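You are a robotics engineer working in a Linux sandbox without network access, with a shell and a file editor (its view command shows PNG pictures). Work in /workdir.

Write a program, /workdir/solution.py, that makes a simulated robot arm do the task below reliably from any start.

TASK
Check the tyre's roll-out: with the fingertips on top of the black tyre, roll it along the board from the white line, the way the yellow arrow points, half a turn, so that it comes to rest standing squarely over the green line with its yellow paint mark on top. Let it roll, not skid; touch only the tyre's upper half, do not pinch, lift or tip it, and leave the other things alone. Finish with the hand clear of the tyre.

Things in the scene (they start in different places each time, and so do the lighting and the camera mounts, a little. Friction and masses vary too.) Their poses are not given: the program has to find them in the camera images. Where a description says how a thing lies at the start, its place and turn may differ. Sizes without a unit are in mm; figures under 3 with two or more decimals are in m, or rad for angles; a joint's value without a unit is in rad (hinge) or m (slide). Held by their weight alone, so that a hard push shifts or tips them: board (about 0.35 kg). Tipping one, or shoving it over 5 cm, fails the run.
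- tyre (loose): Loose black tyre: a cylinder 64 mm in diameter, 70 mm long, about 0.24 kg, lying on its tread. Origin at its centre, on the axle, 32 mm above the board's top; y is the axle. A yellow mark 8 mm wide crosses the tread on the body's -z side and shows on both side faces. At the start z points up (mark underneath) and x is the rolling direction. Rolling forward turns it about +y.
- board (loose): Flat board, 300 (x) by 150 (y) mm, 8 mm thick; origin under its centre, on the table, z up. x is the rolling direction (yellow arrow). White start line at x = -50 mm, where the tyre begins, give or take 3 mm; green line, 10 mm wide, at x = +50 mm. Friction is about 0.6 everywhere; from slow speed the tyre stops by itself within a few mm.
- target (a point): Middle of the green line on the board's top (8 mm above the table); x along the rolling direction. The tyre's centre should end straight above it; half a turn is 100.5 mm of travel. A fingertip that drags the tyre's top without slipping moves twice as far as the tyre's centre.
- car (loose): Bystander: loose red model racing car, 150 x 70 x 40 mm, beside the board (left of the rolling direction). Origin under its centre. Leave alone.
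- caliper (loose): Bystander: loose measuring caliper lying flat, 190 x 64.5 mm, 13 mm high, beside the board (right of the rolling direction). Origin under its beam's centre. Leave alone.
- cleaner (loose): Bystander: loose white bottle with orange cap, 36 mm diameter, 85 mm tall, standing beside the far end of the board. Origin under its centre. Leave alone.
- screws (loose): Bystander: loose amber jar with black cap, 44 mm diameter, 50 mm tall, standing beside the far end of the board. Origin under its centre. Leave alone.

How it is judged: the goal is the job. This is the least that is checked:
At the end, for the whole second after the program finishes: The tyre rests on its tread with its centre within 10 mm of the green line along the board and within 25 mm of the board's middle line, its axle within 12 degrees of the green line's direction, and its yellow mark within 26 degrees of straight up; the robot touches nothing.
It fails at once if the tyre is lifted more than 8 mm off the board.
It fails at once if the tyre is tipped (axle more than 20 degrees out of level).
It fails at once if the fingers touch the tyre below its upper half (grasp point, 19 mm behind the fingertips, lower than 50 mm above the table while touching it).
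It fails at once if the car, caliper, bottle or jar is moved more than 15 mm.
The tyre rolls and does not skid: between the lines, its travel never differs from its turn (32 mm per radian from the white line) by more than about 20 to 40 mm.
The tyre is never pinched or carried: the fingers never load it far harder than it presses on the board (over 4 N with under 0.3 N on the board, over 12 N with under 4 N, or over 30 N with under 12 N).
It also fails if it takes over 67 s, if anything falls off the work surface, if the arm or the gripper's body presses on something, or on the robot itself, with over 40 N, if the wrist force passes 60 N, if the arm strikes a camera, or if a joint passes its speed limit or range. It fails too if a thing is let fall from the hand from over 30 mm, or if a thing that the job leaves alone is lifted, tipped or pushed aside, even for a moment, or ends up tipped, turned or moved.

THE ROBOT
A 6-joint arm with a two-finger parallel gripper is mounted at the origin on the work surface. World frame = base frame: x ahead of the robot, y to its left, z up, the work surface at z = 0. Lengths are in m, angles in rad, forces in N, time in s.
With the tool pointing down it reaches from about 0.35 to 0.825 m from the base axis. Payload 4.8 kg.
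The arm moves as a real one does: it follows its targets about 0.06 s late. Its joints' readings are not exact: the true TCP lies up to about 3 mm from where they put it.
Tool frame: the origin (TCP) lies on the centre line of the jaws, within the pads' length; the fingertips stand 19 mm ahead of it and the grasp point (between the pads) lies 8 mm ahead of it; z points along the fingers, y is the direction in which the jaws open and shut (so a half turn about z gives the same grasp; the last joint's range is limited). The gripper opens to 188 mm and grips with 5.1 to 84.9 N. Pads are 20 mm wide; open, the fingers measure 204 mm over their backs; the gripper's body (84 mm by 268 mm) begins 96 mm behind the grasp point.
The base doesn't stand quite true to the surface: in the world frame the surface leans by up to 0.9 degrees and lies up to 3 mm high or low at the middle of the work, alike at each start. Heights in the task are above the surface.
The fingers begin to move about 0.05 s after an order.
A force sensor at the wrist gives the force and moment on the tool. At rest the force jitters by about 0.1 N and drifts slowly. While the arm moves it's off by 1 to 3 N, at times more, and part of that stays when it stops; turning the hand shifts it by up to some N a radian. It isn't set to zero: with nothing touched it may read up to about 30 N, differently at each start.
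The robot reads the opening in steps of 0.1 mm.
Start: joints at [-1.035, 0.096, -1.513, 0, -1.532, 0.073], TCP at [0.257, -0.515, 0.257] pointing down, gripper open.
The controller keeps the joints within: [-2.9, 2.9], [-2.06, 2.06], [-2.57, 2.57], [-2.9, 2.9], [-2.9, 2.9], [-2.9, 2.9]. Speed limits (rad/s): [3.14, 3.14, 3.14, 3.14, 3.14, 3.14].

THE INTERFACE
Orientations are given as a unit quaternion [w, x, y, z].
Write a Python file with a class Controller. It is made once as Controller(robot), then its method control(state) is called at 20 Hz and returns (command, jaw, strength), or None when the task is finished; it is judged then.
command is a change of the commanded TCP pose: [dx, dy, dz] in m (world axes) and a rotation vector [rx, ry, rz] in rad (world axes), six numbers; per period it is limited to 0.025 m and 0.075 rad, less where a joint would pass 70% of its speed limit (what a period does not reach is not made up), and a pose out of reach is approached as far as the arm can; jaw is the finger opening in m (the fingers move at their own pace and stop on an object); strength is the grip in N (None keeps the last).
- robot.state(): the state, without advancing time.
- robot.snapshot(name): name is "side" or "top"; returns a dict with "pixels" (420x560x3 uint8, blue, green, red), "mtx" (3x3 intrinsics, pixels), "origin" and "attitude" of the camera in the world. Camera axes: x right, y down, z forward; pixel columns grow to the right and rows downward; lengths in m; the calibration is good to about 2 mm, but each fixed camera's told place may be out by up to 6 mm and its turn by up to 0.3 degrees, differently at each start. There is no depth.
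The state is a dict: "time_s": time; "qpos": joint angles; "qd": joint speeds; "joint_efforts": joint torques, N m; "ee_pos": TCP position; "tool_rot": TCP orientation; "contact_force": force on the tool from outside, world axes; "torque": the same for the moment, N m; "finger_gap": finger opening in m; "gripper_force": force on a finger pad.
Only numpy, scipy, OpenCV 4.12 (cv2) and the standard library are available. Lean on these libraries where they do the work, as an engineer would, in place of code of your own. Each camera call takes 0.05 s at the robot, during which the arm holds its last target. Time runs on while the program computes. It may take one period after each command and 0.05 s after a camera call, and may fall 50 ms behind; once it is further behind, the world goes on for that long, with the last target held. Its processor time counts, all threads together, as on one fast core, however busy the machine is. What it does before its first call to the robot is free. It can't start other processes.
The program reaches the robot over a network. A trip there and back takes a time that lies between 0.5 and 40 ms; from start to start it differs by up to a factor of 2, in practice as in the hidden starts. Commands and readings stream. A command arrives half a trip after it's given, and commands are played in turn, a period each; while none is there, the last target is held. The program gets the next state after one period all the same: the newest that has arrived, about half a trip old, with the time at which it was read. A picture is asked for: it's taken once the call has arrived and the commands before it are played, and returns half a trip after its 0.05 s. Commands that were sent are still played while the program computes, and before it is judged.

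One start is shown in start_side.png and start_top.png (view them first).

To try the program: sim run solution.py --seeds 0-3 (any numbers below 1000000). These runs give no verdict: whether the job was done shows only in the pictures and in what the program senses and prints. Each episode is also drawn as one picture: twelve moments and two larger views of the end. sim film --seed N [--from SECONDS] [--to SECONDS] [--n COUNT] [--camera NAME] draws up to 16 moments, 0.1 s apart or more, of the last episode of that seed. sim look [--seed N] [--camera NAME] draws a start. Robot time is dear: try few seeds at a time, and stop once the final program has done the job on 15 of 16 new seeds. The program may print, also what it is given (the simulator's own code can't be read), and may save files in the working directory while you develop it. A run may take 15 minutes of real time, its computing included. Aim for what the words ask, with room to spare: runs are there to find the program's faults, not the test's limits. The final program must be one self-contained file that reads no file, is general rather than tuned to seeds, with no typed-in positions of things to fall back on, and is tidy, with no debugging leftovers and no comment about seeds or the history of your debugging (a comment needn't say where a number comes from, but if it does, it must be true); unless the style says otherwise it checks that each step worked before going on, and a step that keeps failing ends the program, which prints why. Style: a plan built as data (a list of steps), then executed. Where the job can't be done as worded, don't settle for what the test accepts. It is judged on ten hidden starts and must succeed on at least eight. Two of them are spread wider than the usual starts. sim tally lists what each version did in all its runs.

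```bash
cd /workdir; ls -la; sim --help; nproc; python3 -c "import scipy,cv2;print(scipy.__version__,cv2.__version__)"
```

View /workdir/start_side.png

View /workdir/start_top.png

```text
total 628
drwxr-xr-x  3 agent agent   4096 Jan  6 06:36 .
drwxr-xr-x 23 root  root    4096 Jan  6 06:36 ..
drwxr-xr-x  2 agent agent   4096 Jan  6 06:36 pics
-rw-r--r--  1 agent agent 320811 Jan  1  1970 start_side.png
-rw-r--r--  1 agent agent 306291 Jan  1  1970 start_top.png
usage: sim [-h] {run,look,film,tally} ...

positional arguments:
  {run,look,film,tally}

options:
  -h, --help            show this help message and exit
4
1.16.1 4.12.0
```

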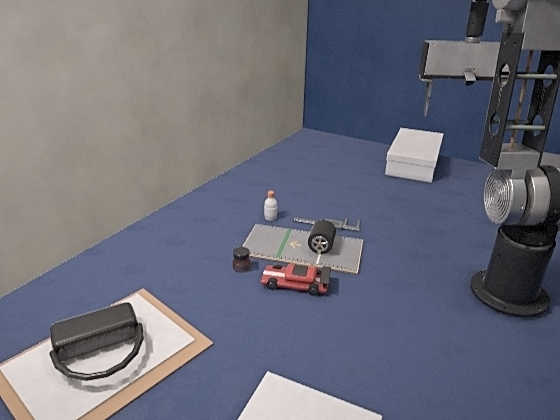

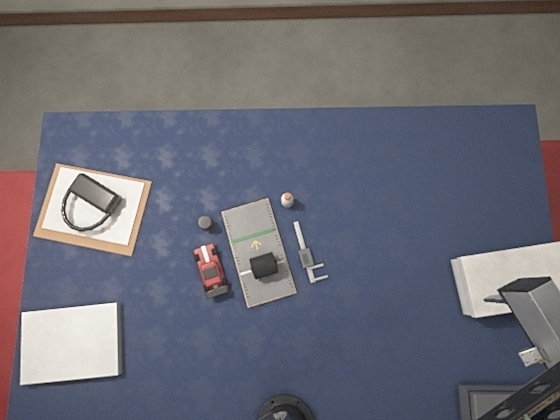

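```bash
cd /workdir; for c in run look film tally; do sim $c --help; done; ls pics
python3 -c "
import cv2
a=cv2.imread('start_side.png')[170:310,210:390];b=cv2.imread('start_top.png')[180:320,180:360]
cv2.imwrite('z.png',cv2.resize(cv2.hconcat([a,b]),None,fx=5,fy=5,interpolation=cv2.INTER_CUBIC))"
```

View /workdir/z.png

```text
usage: sim run [-h] [--seeds SEEDS] [--film] program

positional arguments:
  program

options:
  -h, --help     show this help message and exit
  --seeds SEEDS
  --film
usage: sim look [-h] [--seed SEED] [--camera CAMERA]

options:
  -h, --help       show this help message and exit
  --seed SEED
  --camera CAMERA
usage: sim film [-h] [--seed SEED] [--from START] [--to STOP] [--n N]
                [--camera CAMERA]

options:
  -h, --help       show this help message and exit
  --seed SEED
  --from START
  --to STOP
  --n N
  --camera CAMERA
usage: sim tally [-h] [program]

positional arguments:
  program

options:
  -h, --help  show this help message and exit
```

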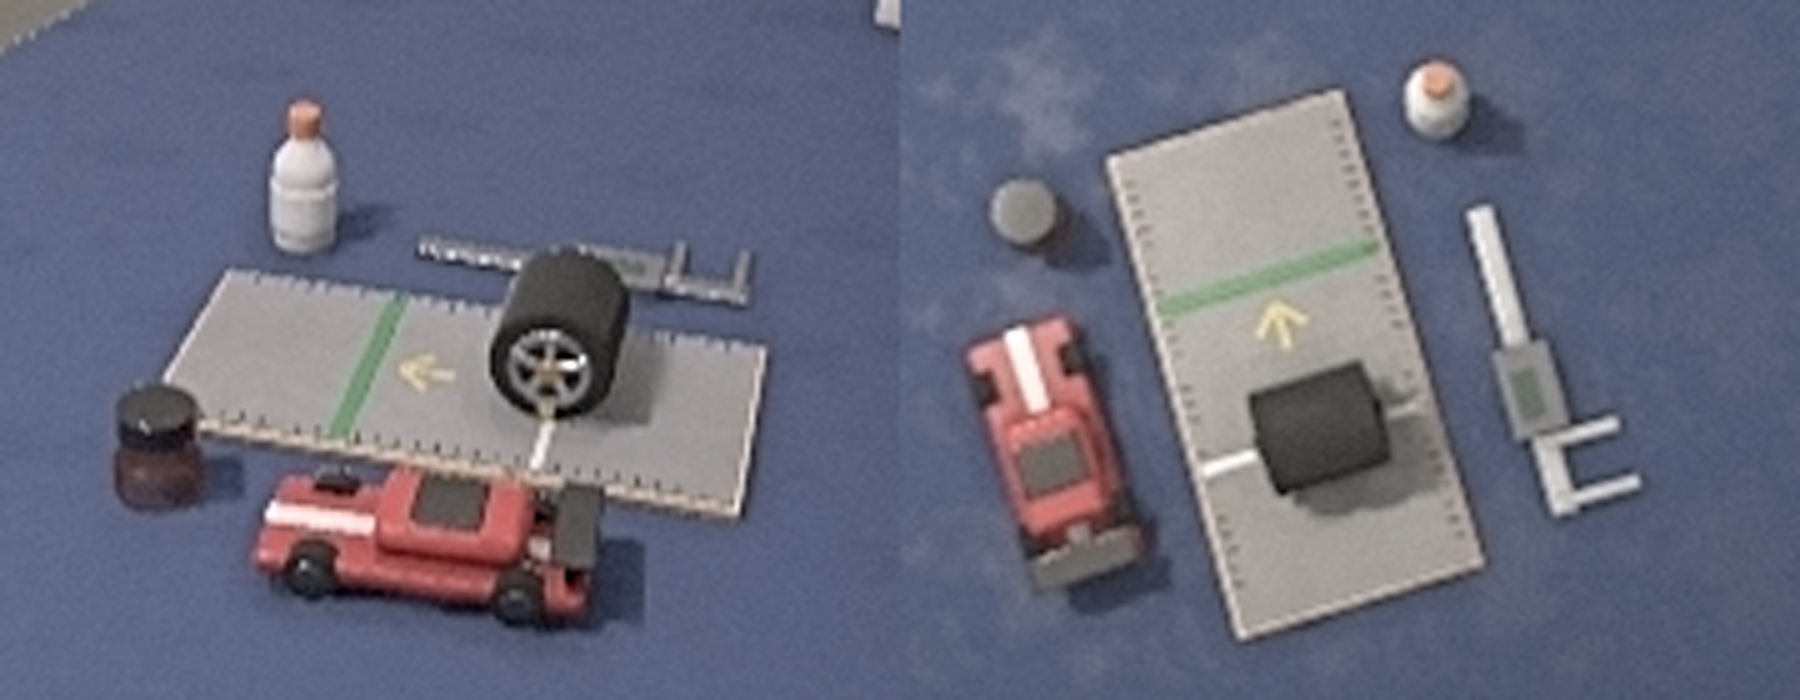

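```bash
cd /workdir; mkdir -p data; cat > probe.py <<'E'
import numpy as np, pickle, time
class Controller:
    def __init__(s, robot): s.r=robot
    def control(s, st):
        d={n:s.r.snapshot(n) for n in('side','top')}
        d['st']=st
        pickle.dump(d,open('data/p_%d.pkl'%(time.time()*1000),'wb'))
        np.set_printoptions(precision=4,suppress=True)
        for n in('side','top'): print(n,{k:np.array(v).ravel() for k,v in d[n].items() if k!='pixels'})
        print(st)
        return None
E
sim run probe.py --seeds 0-7 | cut -c1-700| head -80; ls data pics
```

```text
seed 0: ran (1.42 s)
  peaks (forces smoothed over 0.04 s; joint_speed as a share of its limit): {'wrist_N': 0.1, 'joint_speed': 0.0}
  printed:
    side {'mtx': array([447.2903,   0.    , 280.4767,   0.    , 447.2903, 204.973 ,
             0.    ,   0.    ,   1.    ]), 'origin': array([0.0378, 0.9517, 0.624 ]), 'attitude': array([ 0.1331, -0.2304,  0.8221, -0.5033])}
    top {'mtx': array([387.9794,   0.    , 278.1047,   0.    , 387.9794, 213.9162,
             0.    ,   0.    ,   1.    ]), 'origin': array([ 0.3723, -0.007 ,  1.1727]), 'attitude': array([ 0.0703, -0.701 ,  0.7059, -0.0731])}
    {'time_s': 0.0, 'qpos': array([-1.035 ,  0.0965, -1.5198,  0.0046, -1.5281,  0.0733]), 'qd': array([ 0.0013, -0.0012, -0.0016, -0.0002, -0.0014, -0.0002]), 'joint_efforts': array([ -0.0553, -34.7939,  19.5263,  -1.2235,  -0.0014,   0.0021]), 'ee_pos': array([ 0.2575, -0.5127,  0.2536]), 'tool_rot': array([-0.0027,  0.8503, -0.5263, -0.0002]), 'contact_force': array([ 2.324 ,  4.101 , -6.8459]), 'torque': array([ 0.1272, -0.0143,  0.0356]), 'gripper_force': 0.0, 'finger_gap': 0.188116}
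seed 1: ran (1.42 s)
  peaks (forces smoothed over 0.04 s; joint_speed as a share of its limit): {'wrist_N': 0.1, 'joint_speed': 0.0}
  printed:
    side {'mtx': array([447.2903,   0.    , 280.4767,   0.    , 447.2903, 204.973 ,
             0.    ,   0.    ,   1.    ]), 'origin': array([0.0373, 0.9661, 0.6383]), 'attitude': array([ 0.1414, -0.2126,  0.829 , -0.4976])}
    top {'mtx': array([387.9794,   0.    , 278.1047,   0.    , 387.9794, 213.9162,
             0.    ,   0.    ,   1.    ]), 'origin': array([0.3547, 0.0036, 1.1937]), 'attitude': array([ 0.0758, -0.6883,  0.7178, -0.0733])}
    {'time_s': 0.0, 'qpos': array([-1.035 ,  0.0965, -1.5198,  0.0046, -1.5281,  0.0733]), 'qd': array([-0.    , -0.0003, -0.0013,  0.0004,  0.0021,  0.0014]), 'joint_efforts': array([ -0.0542, -34.8006,  19.5289,  -1.2227,   0.0042,   0.0048]), 'ee_pos': array([ 0.2575, -0.5127,  0.2536]), 'tool_rot': array([-0.0027,  0.8503, -0.5263, -0.0002]), 'contact_force': array([ 0.5097, -4.1704, -1.7723]), 'torque': array([ 0.017 ,  0.0088, -0.0005]), 'gripper_force': 0.0, 'finger_gap': 0.188116}
seed 2: ran (1.42 s)
  peaks (forces smoothed over 0.04 s; joint_speed as a share of its limit): {'wrist_N': 0.1, 'joint_speed': 0.0}
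  printed:
    side {'mtx': array([447.2903,   0.    , 280.4767,   0.    , 447.2903, 204.973 ,
             0.    ,   0.    ,   1.    ]), 'origin': array([0.0335, 0.97  , 0.6601]), 'attitude': array([ 0.1365, -0.227 ,  0.8264, -0.497 ])}
    top {'mtx': array([387.9794,   0.    , 278.1047,   0.    , 387.9794, 213.9162,
             0.    ,   0.    ,   1.    ]), 'origin': array([0.3662, 0.0206, 1.199 ]), 'attitude': array([ 0.0681, -0.6632,  0.7412, -0.0786])}
    {'time_s': 0.0, 'qpos': array([-1.035 ,  0.0965, -1.5198,  0.0046, -1.5281,  0.0733]), 'qd': array([-0.0002, -0.0014,  0.0014,  0.0012,  0.0012, -0.0016]), 'joint_efforts': array([ -0.0553, -34.8051,  19.5261,  -1.2236,  -0.001 ,  -0.0036]), 'ee_pos': array([ 0.2575, -0.5127,  0.2536]), 'tool_rot': array([-0.0027,  0.8503, -0.5263, -0.0002]), 'contact_force': array([-0.177 , -1.3748, -5.9443]), 'torque': array([ 0.0438, -0.0852,  0.0197]), 'gripper_force': 0.0, 'finger_gap': 0.188116}
seed 3: ran (1.42 s)
  peaks (forces smoothed over 0.04 s; joint_speed as a share of its limit): {'wrist_N': 0.1, 'joint_speed': 0.0}
  printed:
    side {'mtx': array([447.2903,   0.    , 280.4767,   0.    , 447.2903, 204.973 ,
             0.    ,   0.    ,   1.    ]), 'origin': array([0.0174, 0.9756, 0.6245]), 'attitude': array([ 0.1353, -0.2223,  0.8173, -0.5141])}
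    top {'mtx': array([387.9794,   0.    , 278.1047,   0.    , 387.9794, 213.9162,
             0.    ,   0.    ,   1.    ]), 'origin': array([0.3792, 0.0038, 1.2   ]), 'attitude': array([-0.0646,  0.7123, -0.6963,  0.06  ])}
    {'time_s': 0.0, 'qpos': array([-1.035 ,  0.0965, -1.5198,  0.0046, -1.5281,  0.0733]), 'qd': array([-0.0005,  0.0003,  0.0004,  0.0015, -0.0002, -0.0011]), 'joint_efforts': array([ -0.0596, -34.8127,  19.525 ,  -1.2178,   0.0014,  -0.0007]), 'ee_pos': array([ 0.2575, -0.5127,  0.2536]), 'tool_rot': array([-0.0027,  0.8503, -0.5263, -0.0002]), 'contact_force': array([2.015 , 0.1683, 0.5327]), 'torque': array([-0.0094, -0.0258,  0.022 ]), 'gripper_force': 0.0, 'finger_gap': 0.188116}
seed 4: ran (1.43 s)
  peaks (forces smoothed over 0.04 s; joint_speed as a share of its limit): {'wrist_N': 0.1, 'joint_speed': 0.0}
  printed:
    side {'mtx': array([447.2903,   0.    , 280.4767,   0.    , 447.2903, 204.973 ,
             0.    ,   0.    ,   1.    ]), 'origin': array([0.0529, 0.939 , 0.653 ]), 'attitude': array([ 0.1272, -0.2152,  0.8322, -0.4948])}
    top {'mtx': array([387.9794,   0.    , 278.1047,   0.    , 387.9794, 213.9162,
             0.    ,   0.    ,   1.    ]), 'origin': array([ 0.3558, -0.0095,  1.1971]), 'attitude': array([-0.0765,  0.7346, -0.6701,  0.0736])}
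    {'time_s': 0.0, 'qpos': array([-1.035 ,  0.0965, -1.5198,  0.0046, -1.5281,  0.0733]), 'qd': array([ 0.0001, -0.0002, -0.0003, -0.0003, -0.0007,  0.0002]), 'joint_efforts': array([ -0.0562, -34.8091,  19.525 ,  -1.2215,  -0.0055,  -0.0028]), 'ee_pos': array([ 0.2575, -0.5127,  0.2536]), 'tool_rot': array([-0.0027,  0.8503, -0.5263, -0.0002]), 'contact_force': array([-5.2149, -0.5966, -1.4852]), 'torque': array([-0.0248,  0.1414,  0.0451]), 'gripper_force': 0.0, 'finger_gap': 0.188116}
seed 5: ran (1.42 s)
  peaks (forces smoothed over 0.04 s; joint_speed as a share of its limit): {'wrist_N': 0.1, 'joint_speed': 0.0}
  printed:
    side {'mtx': array([447.2903,   0.    , 280.4767,   0.    , 447.2903, 204.973 ,
             0.    ,   0.    ,   1.    ]), 'origin': array([0.0203, 0.9628, 0.6437]), 'attitude': array([ 0.1467, -0.212 ,  0.8247, -0.5034])}
    top {'mtx': array([387.9794,   0.    , 278.1047,   0.    , 387.9794, 213.9162,
             0.    ,   0.    ,   1.    ]), 'origin': array([0.3647, 0.0155, 1.1848]), 'attitude': array([ 0.0635, -0.6985,  0.7086, -0.0772])}
    {'time_s': 0.0, 'qpos': array([-1.035 ,  0.0965, -1.5198,  0.0046, -1.5281,  0.0733]), 'qd': array([ 0.0008,  0.0013, -0.0007, -0.0011,  0.0007, -0.0002]), 'joint_efforts': array([ -0.0557, -34.8184,  19.5198,  -1.2192,  -0.0069,   0.0024]), 'ee_pos': array([ 0.2575, -0.5127,  0.2536]), 'tool_rot': array([-0.0027,  0.8503, -0.5263, -0.0002]), 'contact_force': array([ 0.7863, -4.7682, -0.9874]), 'torque': array([-0.3387, -0.0329, -0.1216]), 'gripper_force': 0.0, 'finger_gap': 0.188116}
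seed 6: ran (1.42 s)
  peaks (forces smoothed over 0.04 s; joint_speed as a share of its limit): {'wrist_N': 0.1, 'joint_speed': 0.0}
  printed:
    side {'mtx': array([447.2903,   0.    , 280.4767,   0.    , 447.2903, 204.973 ,
             0.    ,   0.    ,   1.    ]), 'origin': array([0.0379, 0.9523, 0.6372]), 'attitude': array([ 0.1285, -0.2253,  0.8203, -0.5097])}
    top {'mtx': array([387.9794,   0.    , 278.1047,   0.    , 387.9794, 213.9162,
             0.    ,   0.    ,   1.    ]), 'origin': array([ 0.3919, -0.0105,  1.1874]), 'attitude': array([-0.0646,  0.7086, -0.6994,  0.0675])}
    {'time_s': 0.0, 'qpos': array([-1.035 ,  0.0965, -1.5198,  0.0046, -1.5281,  0.0733]), 'qd': array([-0.0006,  0.0009,  0.0004, -0.0004, -0.0004,  0.0004]), 'joint_efforts': array([ -0.0578, -34.8096,  19.5258,  -1.2167,   0.0039,   0.0023]), 'ee_pos': array([ 0.2575, -0.5127,  0.2536]), 'tool_rot': array([-0.0027,  0.8503, -0.5263, -0.0002]), 'contact_force': array([-1.9897,  5.5735,  0.5902]), 'torque': array([ 0.1705,  0.0722, -0.1754]), 'gripper_force': 0.0, 'finger_gap': 0.188116}
seed 7: ran (1.42 s)
  peaks (forces smoothed over 0.04 s; joint_speed as a share of its limit): {'wrist_N': 0.1, 'joint_speed': 0.0}
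  printed:
    side {'mtx': array([447.2903,   0.    , 280.4767,   0.    , 447.2903, 204.973 ,
             0.    ,   0.    ,   1.    ]), 'origin': array([0.0193, 0.9475, 0.6443]), 'attitude': array([ 0.145 , -0.2175,  0.8323, -0.4888])}
    top {'mtx': array([387.9794,   0.    , 278.1047,   0.    , 387.9794, 213.9162,
             0.    ,   0.    ,   1.    ]), 'origin': array([ 0.3516, -0.0058,  1.1777]), 'attitude': array([-0.0775,  0.7417, -0.6619,  0.0752])}
    {'time_s': 0.0, 'qpos': array([-1.035 ,  0.0965, -1.5198,  0.0046, -1.5281,  0.0733]), 'qd': array([-0.0004, -0.0006,  0.0003,  0.0007,  0.0016, -0.0013]), 'joint_efforts': array([ -0.0563, -34.8038,  19.5217,  -1.2119,  -0.0049,  -0.0071]), 'ee_pos': array([ 0.2575, -0.5127,  0.2536]), 'tool_rot': array([-0.0027,  0.8503, -0.5263, -0.0002]), 'contact_force': array([ 1.1942, -3.8926,  0.3875]), 'torque': array([-0.0826, -0.0352, -0.05  ]), 'gripper_force': 0.0, 'finger_gap': 0.188116}
8 run
data:
p_1799217433808.pkl
p_1799217433815.pkl
p_1799217433831.pkl
p_1799217433987.pkl
p_1799217436404.pkl
p_1799217436554.pkl
p_1799217436563.pkl
p_1799217436675.pkl

pics:
```

```bash
cd /workdir; cat > m.py <<'E'
import cv2,pickle,glob,numpy as np
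D=[pickle.load(open(f,'rb')) for f in sorted(glob.glob('data/p_*.pkl'))]
for n in('side','top'):
    ims=[d[n]['pixels'] for d in D]+[cv2.imread('start_%s.png'%n)]
    cv2.imwrite('m_%s.png'%n,cv2.vconcat([cv2.hconcat(ims[i:i+3]) for i in(0,3,6)]))
E
python3 m.py
```

View /workdir/m_top.png

View /workdir/m_side.png

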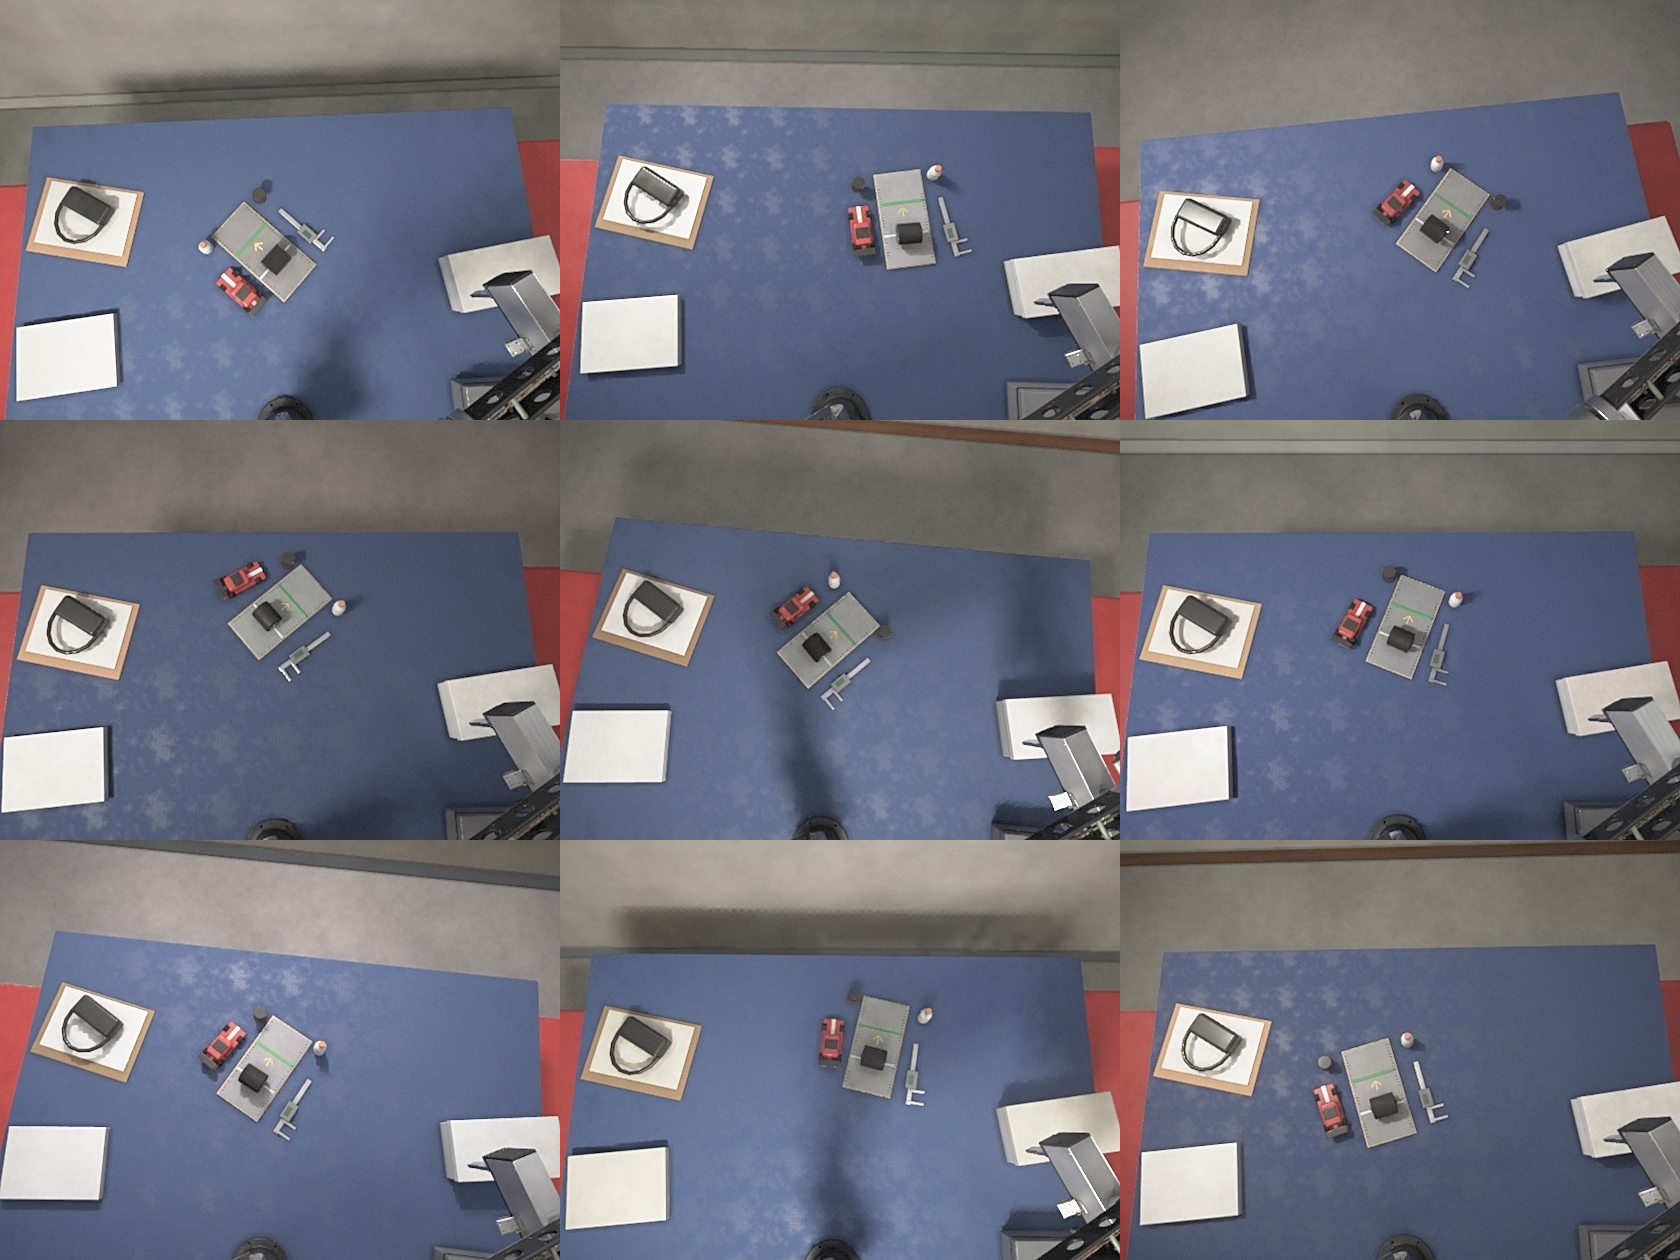

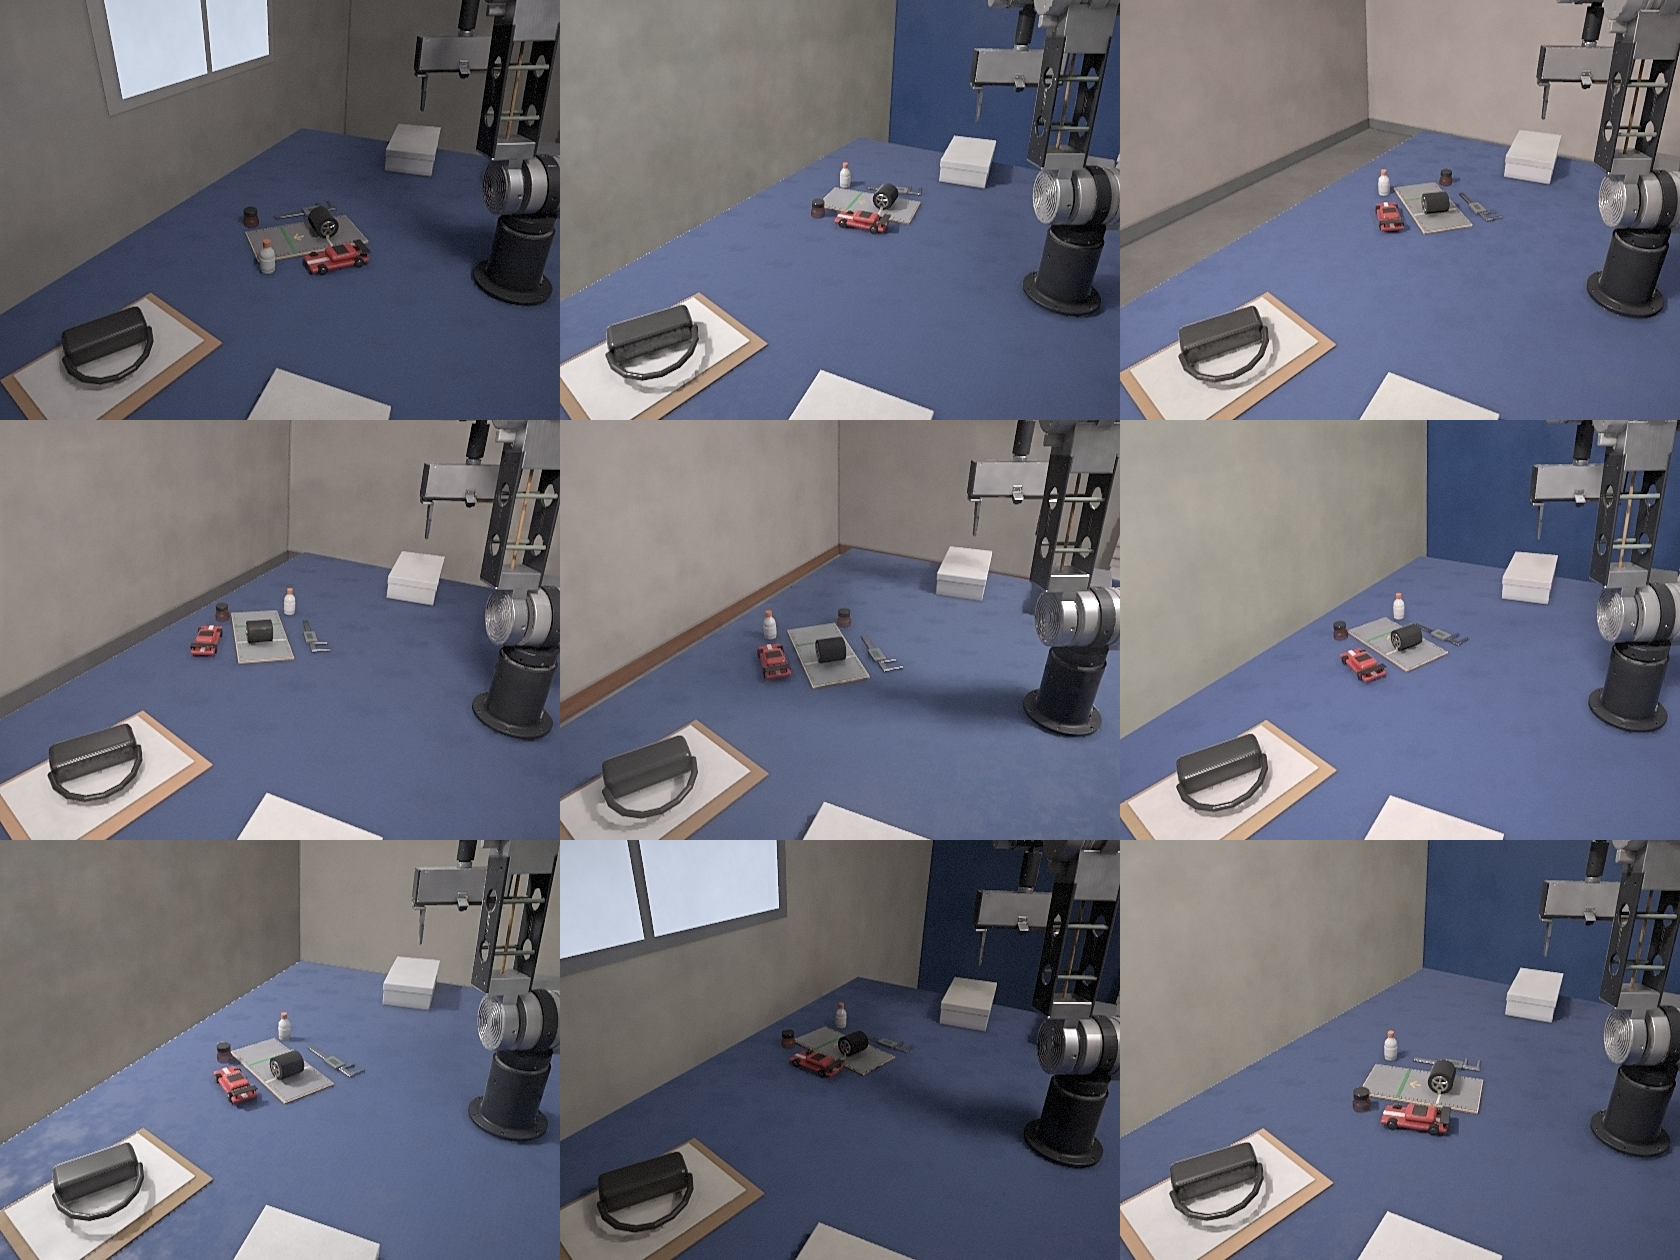

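```bash
cd /workdir; cat > vis.py <<'E'
import cv2, numpy as np
from scipy.ndimage import map_coordinates
from scipy.optimize import least_squares
from scipy.spatial.transform import Rotation

TYRE_RADIUS=0.032; TYRE_LENGTH=0.070
BOARD_LENGTH=0.300; BOARD_WIDTH=0.150; BOARD_TOP=0.008
START_X=-0.050; GREEN_X=0.050

def rotation(q): return Rotation.from_quat(q, scalar_first=True)

def place(pose, points):
    return Rotation.from_euler("z", pose[2]).apply(points) + [pose[0], pose[1], 0.0]

class View:
    def __init__(self, shot):
        self.mtx=np.asarray(shot["mtx"]); self.origin=np.asarray(shot["origin"])
        self.axes=rotation(shot["attitude"]).as_matrix()
        bgr=cv2.GaussianBlur(shot["pixels"].astype(np.float32),(0,0),0.7)
        b,g,r=cv2.split(np.log(bgr+8.0))
        self.dark=-(b+g+r)/3
        self.green=g-np.maximum(r,b)
        self.warm=r-b
        self.yellow=np.minimum(r,g)-b
    def project(self,p):
        c=(p-self.origin)@self.axes@self.mtx.T
        return c[...,:2]/c[...,2:]
    def on_plane(self,px,z):
        rays=np.c_[px,np.ones(len(px))]@np.linalg.inv(self.mtx).T@self.axes.T
        return self.origin+rays*((z-self.origin[2])/rays[:,2:])
    def sample(self,ch,px): return map_coordinates(ch,[px[...,1],px[...,0]],order=1,mode="nearest")
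E
cat > t1.py <<'E'
from vis import *
import pickle,glob
D=[pickle.load(open(f,'rb')) for f in sorted(glob.glob('data/p_*.pkl'))]
rows=[]
for d in D:
    v=View(d['top'])
    n,l,s,c=cv2.connectedComponentsWithStats((v.green>.1).astype('u1'))
    k=1+np.argmax(s[1:,4]); P=v.on_plane(c[k:k+1],.008)[0]; print(P,sorted(s[1:,4])[-3:],v.green.max())
    col=[]
    for nm in('top','side'):
        v=View(d[nm]); u=v.project(P).astype(int)
        sl=np.s_[u[1]-50:u[1]+70,u[0]-60:u[0]+60]
        col+=[d[nm]['pixels'][sl]]+[cv2.cvtColor(np.clip(a[sl],0,255).astype('u1'),8) for a in(v.green*400+100,v.warm*150+150,(v.dark+5.6)*100)]
    rows.append(cv2.hconcat(col))
cv2.imwrite('z.png',cv2.resize(cv2.vconcat(rows),None,fx=2,fy=2,interpolation=cv2.INTER_CUBIC))
E
python3 t1.py
```

View /workdir/z.png

```text
[0.53105483 0.09100039 0.008     ] [np.int32(3), np.int32(180)] 0.19638062
[ 0.6340572  -0.18228485  0.008     ] [np.int32(193)] 0.20421886
[ 0.62355678 -0.18425411  0.008     ] [np.int32(166)] 0.19580269
[ 0.71955134 -0.05762019  0.008     ] [np.int32(6), np.int32(176)] 0.19717741
[0.63105256 0.00113986 0.008     ] [np.int32(18), np.int32(172)] 0.20341206
[ 0.676789   -0.05233413  0.008     ] [np.int32(195)] 0.19226742
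[0.60662254 0.02293362 0.008     ] [np.int32(161)] 0.17447281
[ 0.69448417 -0.14241837  0.008     ] [np.int32(150)] 0.1660409
```

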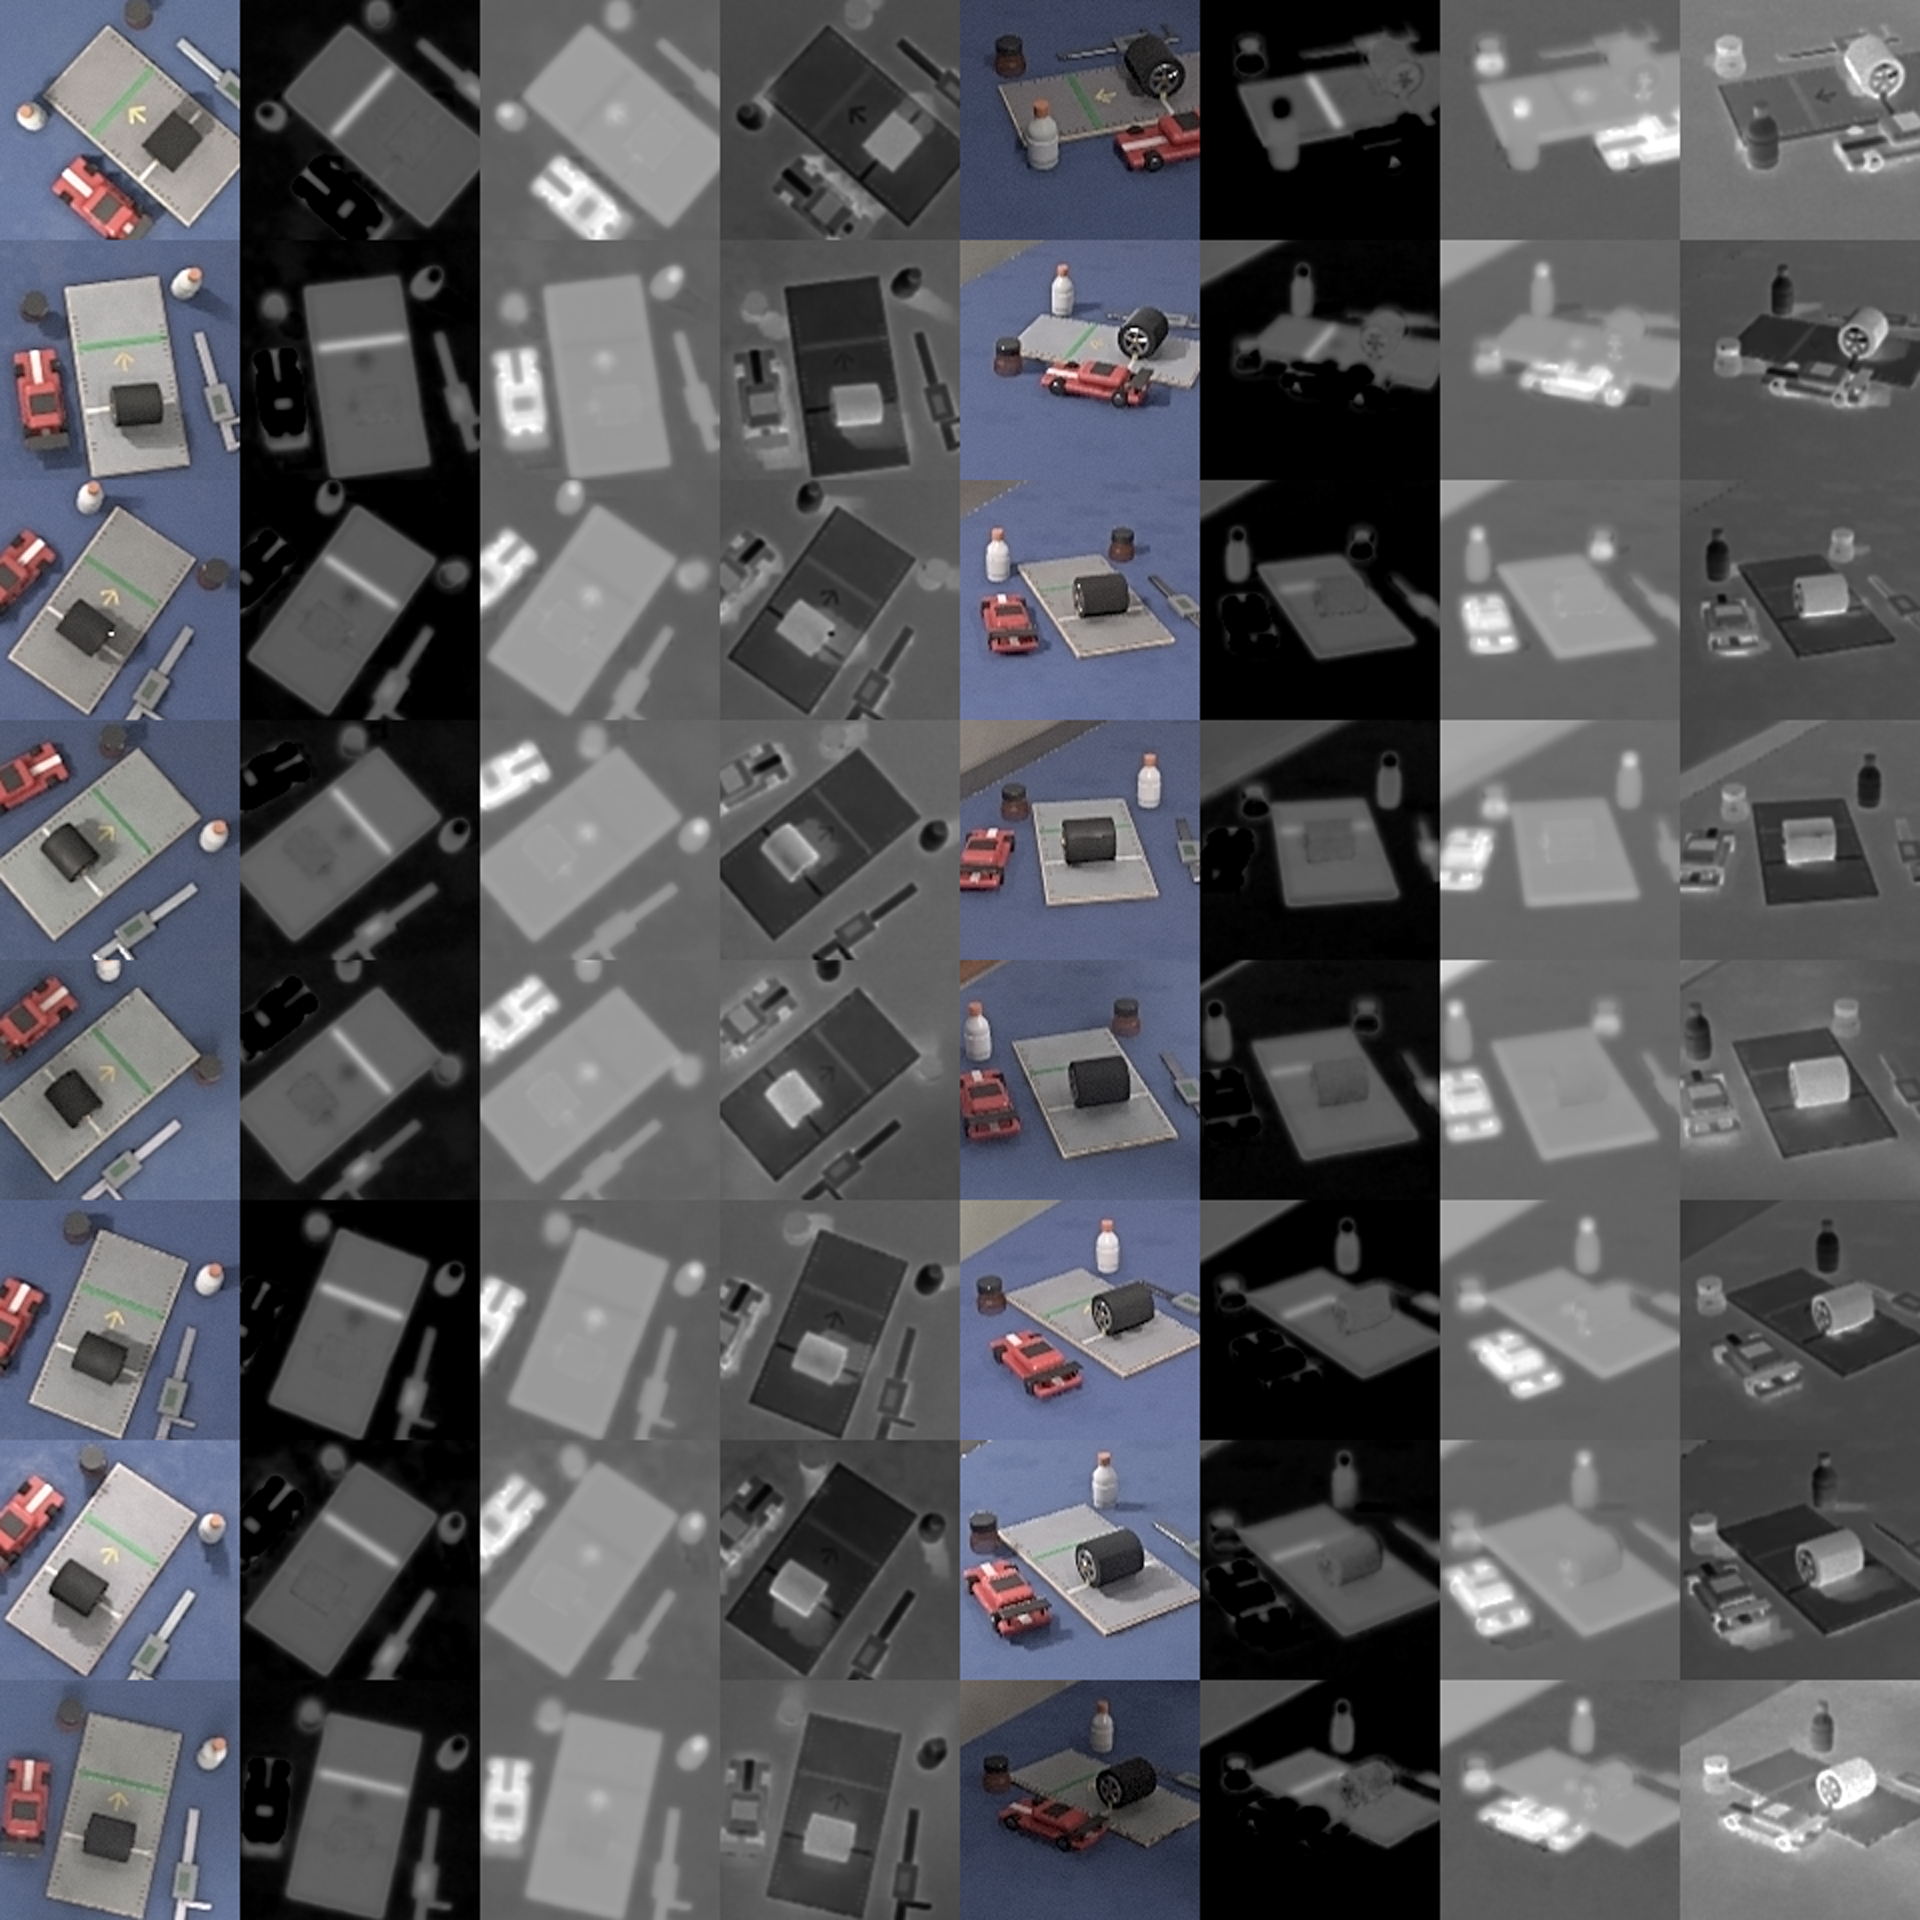

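```bash
cd /workdir; cat >> vis.py <<'E'

class Failure(Exception): pass

BOARD_SHAPE=np.array([[x*BOARD_LENGTH/2,y*BOARD_WIDTH/2,z] for x in(-1,1) for y in(-1,1) for z in(0,BOARD_TOP)])
TYRE_SHAPE=np.array([[TYRE_RADIUS*np.sin(a),y*TYRE_LENGTH/2,BOARD_TOP+TYRE_RADIUS*(1+np.cos(a))] for a in np.linspace(0,2*np.pi,32,endpoint=False) for y in(-1,1)])

def outline(view,shape,pose):
    return cv2.convexHull(view.project(place(pose,shape)).astype(np.float32))[:,0]

def find_edges(view,channel,hull,reach):
    ring=np.vstack([hull,hull[:1]]).astype(float)
    sides=np.diff(ring,axis=0); lengths=np.linalg.norm(sides,axis=1)
    knots=np.r_[0,np.cumsum(lengths)]
    s=np.linspace(0,knots[-1],100,endpoint=False)
    i=np.searchsorted(knots,s,side="right")-1
    t=sides[i]/lengths[i,None]
    pts=ring[i]+t*(s-knots[i])[:,None]
    n=np.c_[t[:,1],-t[:,0]]
    off=np.arange(-reach,reach+.01,.1)
    probes=pts[:,None]+off[:,None]*n[:,None]
    fall=view.sample(channel,probes-.5*n[:,None])-view.sample(channel,probes+.5*n[:,None])
    best=fall.argmax(1); k=np.arange(len(s))
    ok=(best>0)&(best<len(off)-1)&(fall[k,best]>.03)
    return probes[k,best][ok]

def fit_outline(view,channel,shape,guess,reaches):
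    params=np.r_[guess,0.]
    for reach in reaches:
        edges=find_edges(view,channel,outline(view,shape,params),reach)
        def misfit(p):
            hull=outline(view,shape,p)
            return np.array([cv2.pointPolygonTest(hull,tuple(e),True) for e in edges])+p[3]
        fit=least_squares(lambda d: misfit(params+(d-1)*[.003,.003,.05,1]),np.ones(4),diff_step=.02,loss="cauchy",f_scale=.5,max_nfev=15)
        params=params+(fit.x-1)*[.003,.003,.05,1]
    return params,np.sum(abs(fit.fun)<1)/100

def guess_board(view):
    n,labels,stats,_=cv2.connectedComponentsWithStats((view.green>.08).astype(np.uint8))
    k=1+np.argmax(stats[1:,4])
    pts=view.on_plane(np.argwhere(labels==k)[:,::-1],BOARD_TOP)[:,:2]
    c=pts.mean(0); ax=np.linalg.svd(pts-c,full_matrices=False)[2][1]
    g=[np.r_[c-GREEN_X*a,np.arctan2(a[1],a[0])] for a in(ax,-ax)]
    return max(g,key=lambda p:view.sample(view.dark,view.project(place(p,[START_X,0,.05]))[None])[0])
E
cat > t2.py <<'E'
from vis import *
import pickle,glob,time
np.set_printoptions(precision=1,suppress=True)
D=[pickle.load(open(f,'rb')) for f in sorted(glob.glob('data/p_*.pkl'))]
rows=[];U=np.array([1e3,1e3,57.3,1])
for d in D:
    g=guess_board(View(d['top'])); col=[]
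    for nm in('top','side'):
        t=time.time()
        v=View(d[nm]); b,q=fit_outline(v,v.warm,BOARD_SHAPE,g,(6,3,2)); g=b[:3]
        ty,q2=fit_outline(v,v.dark,TYRE_SHAPE,np.r_[place(b,[START_X,0,0])[:2],b[2]],(5,3,2))
        rel=np.r_[Rotation.from_euler('z',-b[2]).apply(np.r_[ty[:2]-b[:2],0])[:2],ty[2]-b[2],ty[3]]
        print(nm,b*U,q,rel*U,q2,round(time.time()-t,2))
        u=v.project(place(b,[0,0,0])).astype(int)-60
        im=cv2.resize(d[nm]['pixels'][u[1]:u[1]+120,u[0]:u[0]+120],None,fx=4,fy=4,interpolation=cv2.INTER_CUBIC)
        for s,p in((BOARD_SHAPE,b),(TYRE_SHAPE,ty)): cv2.polylines(im,[((outline(v,s,p)-u+.5)*4).astype('i4')],True,(0,255,255))
        col.append(im)
    rows.append(cv2.hconcat(col))
cv2.imwrite('z.png',cv2.hconcat([cv2.vconcat(rows[:4]),cv2.vconcat(rows[4:])]))
E
python3 t2.py
```

View /workdir/z.png

```text
top [497.4  54.   46.2   0.9] 1.0 [-50.9  -3.1  -0.2  -0.5] 1.0 0.1
side [496.8  51.7  46.2   0. ] 0.68 [-49.3  -1.3  -1.3  -0.8] 0.96 0.09
top [ 584.2 -189.6    8.3    0.9] 1.0 [-52.7  -0.9  -3.5  -0.6] 0.94 0.08
side [ 586.1 -190.2    8.2    0.6] 0.64 [-54.5  -1.   -2.3  -0.7] 0.99 0.08
top [ 586.8 -149.4  -42.1    1.1] 1.0 [-48.9   2.6  -2.   -0.4] 0.97 0.07
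side [ 586.7 -137.9  -42.1    0.3] 0.98 [-51.    3.1  -2.6  -0.8] 1.0 0.07
top [686.8 -18.5 -50.1   1. ] 0.98 [-47.5   6.7   0.6  -0.8] 0.93 0.07
side [672.2  -5.1 -49.8   0.1] 0.97 [-48.9   5.8   1.1  -0.8] 0.97 0.08
top [594.9  36.2 -43.5   0.9] 0.97 [-48.6  -1.7  -2.3  -0.8] 0.86 0.09
side [595.1  48.6 -43.1   0.1] 0.98 [-51.1  -1.5  -1.8  -0.9] 1.0 0.07
top [630.1 -33.1 -22.6   0.8] 1.0 [-52.   -3.2  -2.2  -0.5] 0.96 0.09
side [630.3 -28.  -22.3   0.2] 0.91 [-54.4  -1.2  -2.1  -0.7] 0.91 0.09
top [564.   49.1 -28.1   0.9] 0.99 [-51.6   5.4   1.3  -0.7] 0.98 0.09
side [568.4  56.5 -28.2   0.2] 0.92 [-54.5   6.4   2.1  -0.8] 0.99 0.08
top [ 644.3 -131.7  -12.8    0.7] 0.98 [-46.3   2.5  -1.   -0.5] 0.97 0.07
side [ 646.7 -132.2  -13.8    0.3] 0.75 [-47.5   3.4  -0.8  -0.8] 0.98 0.07
```

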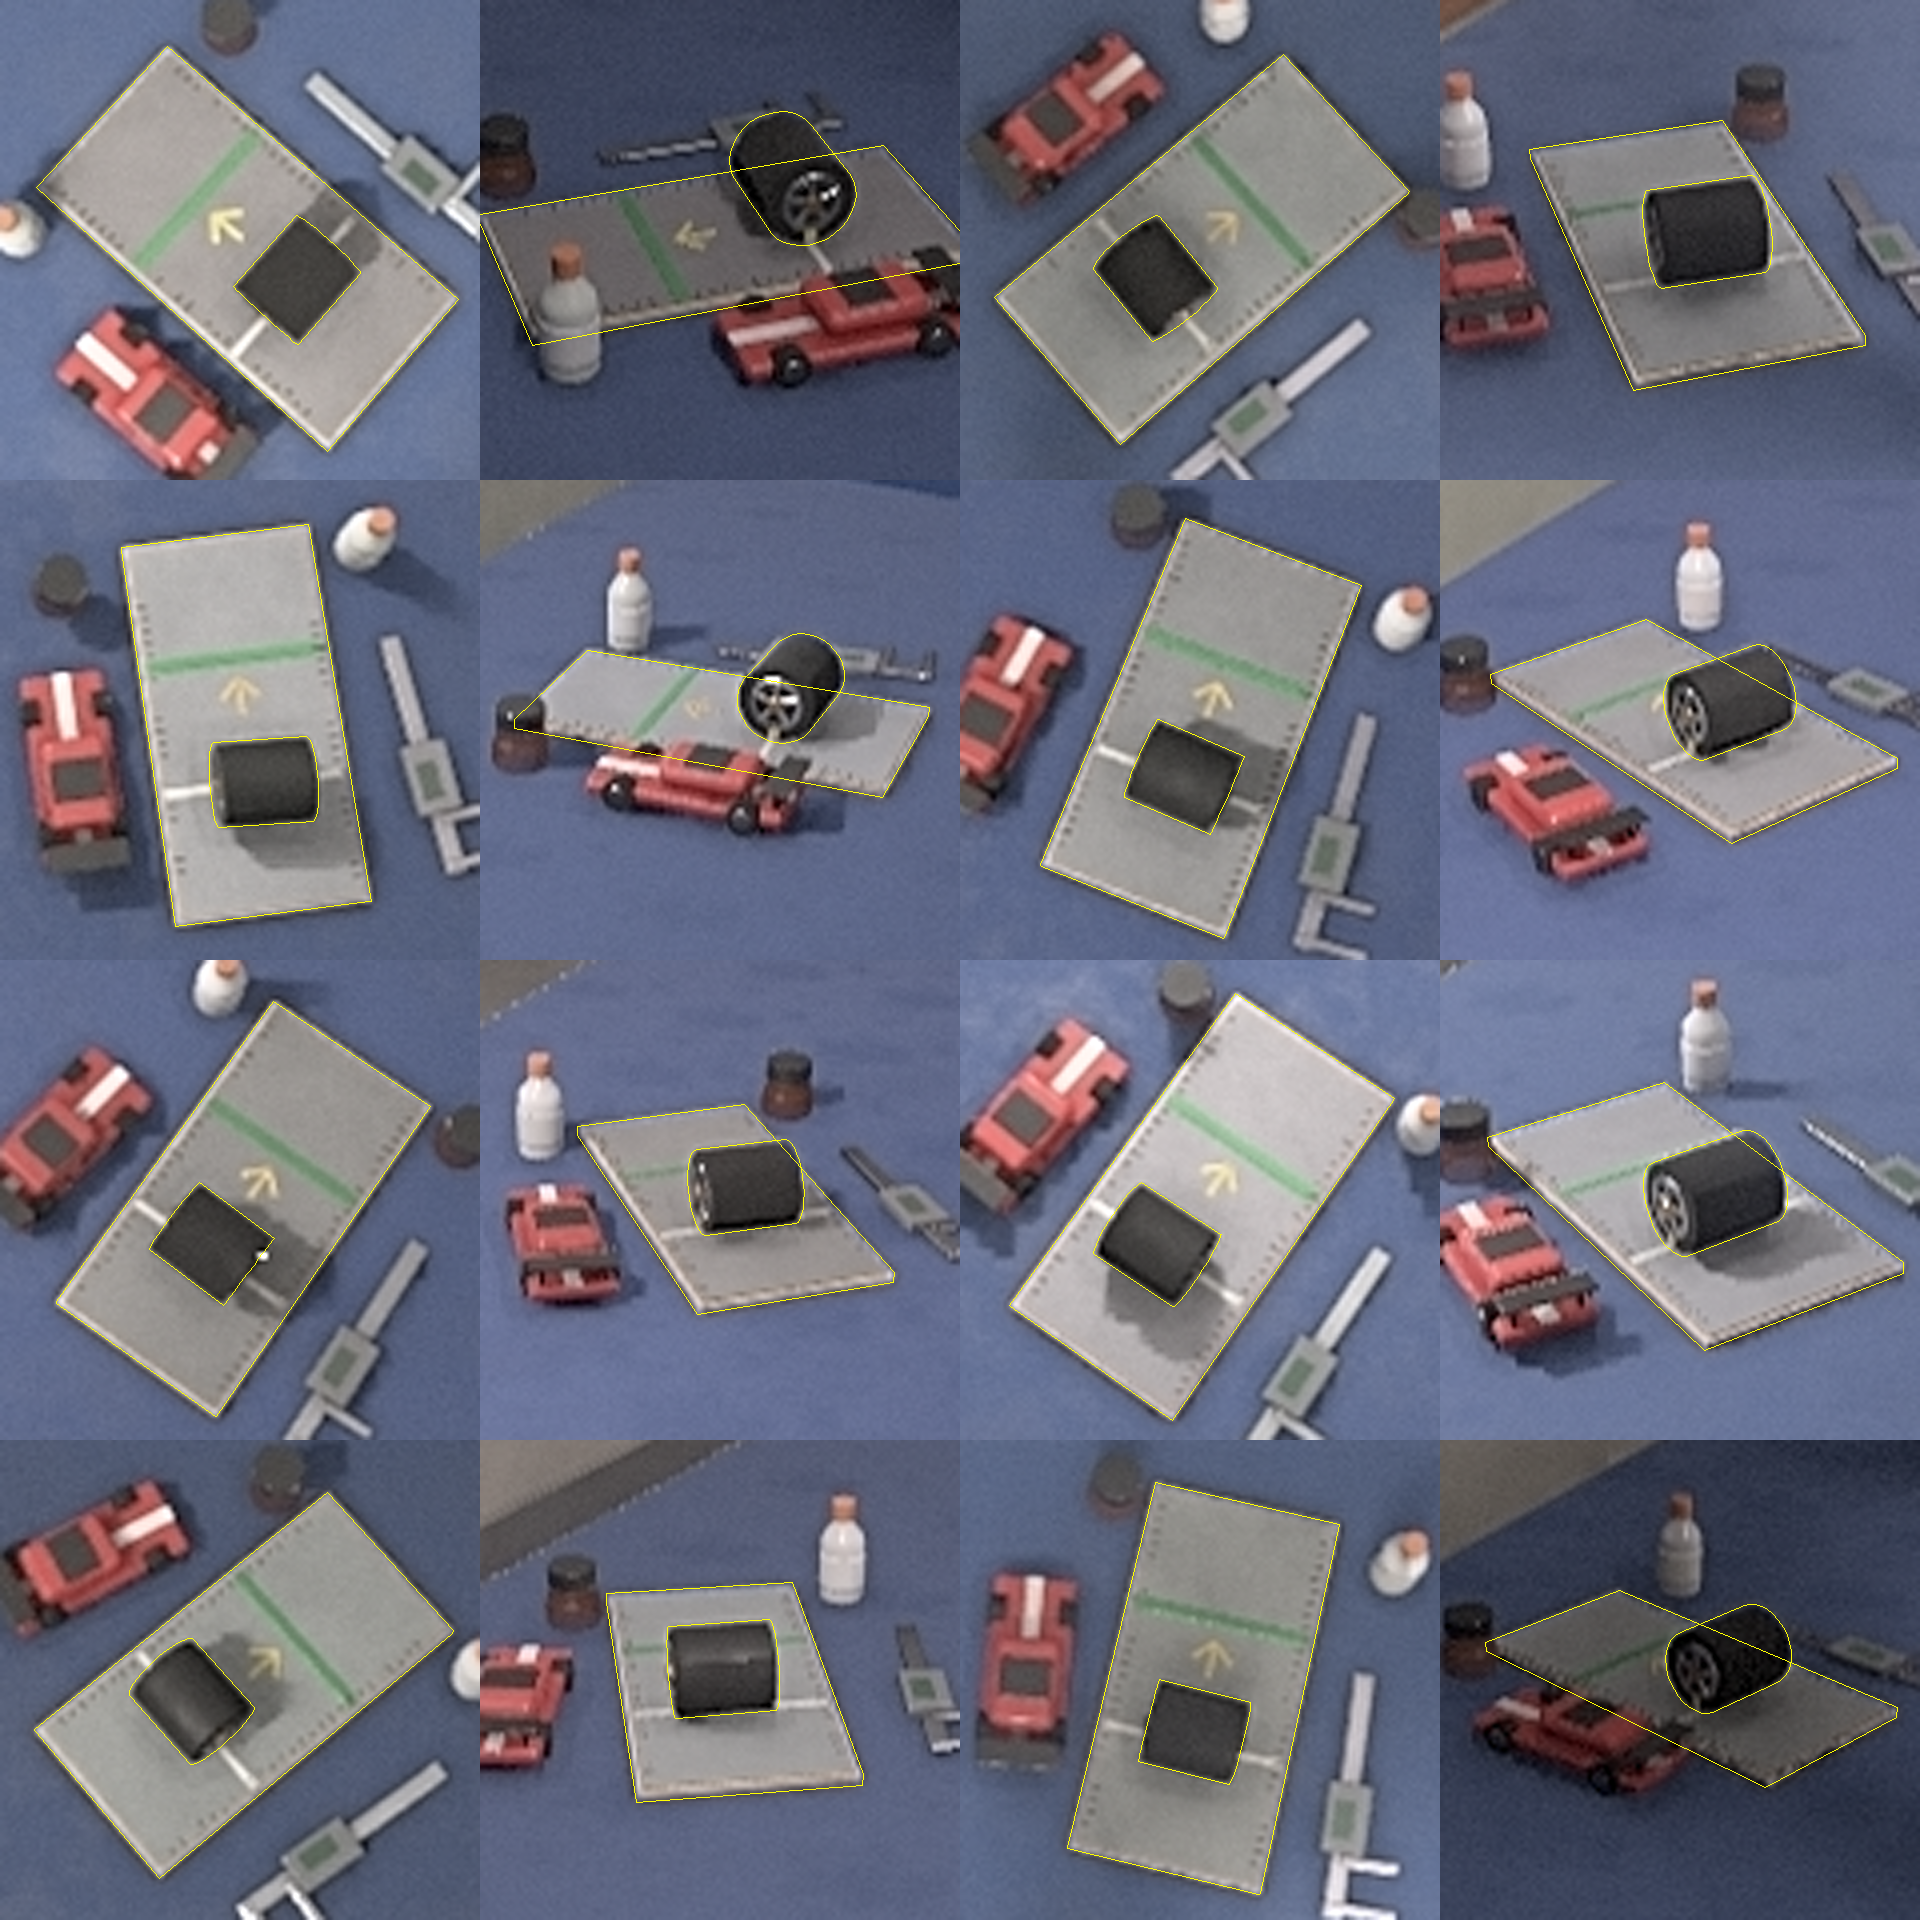

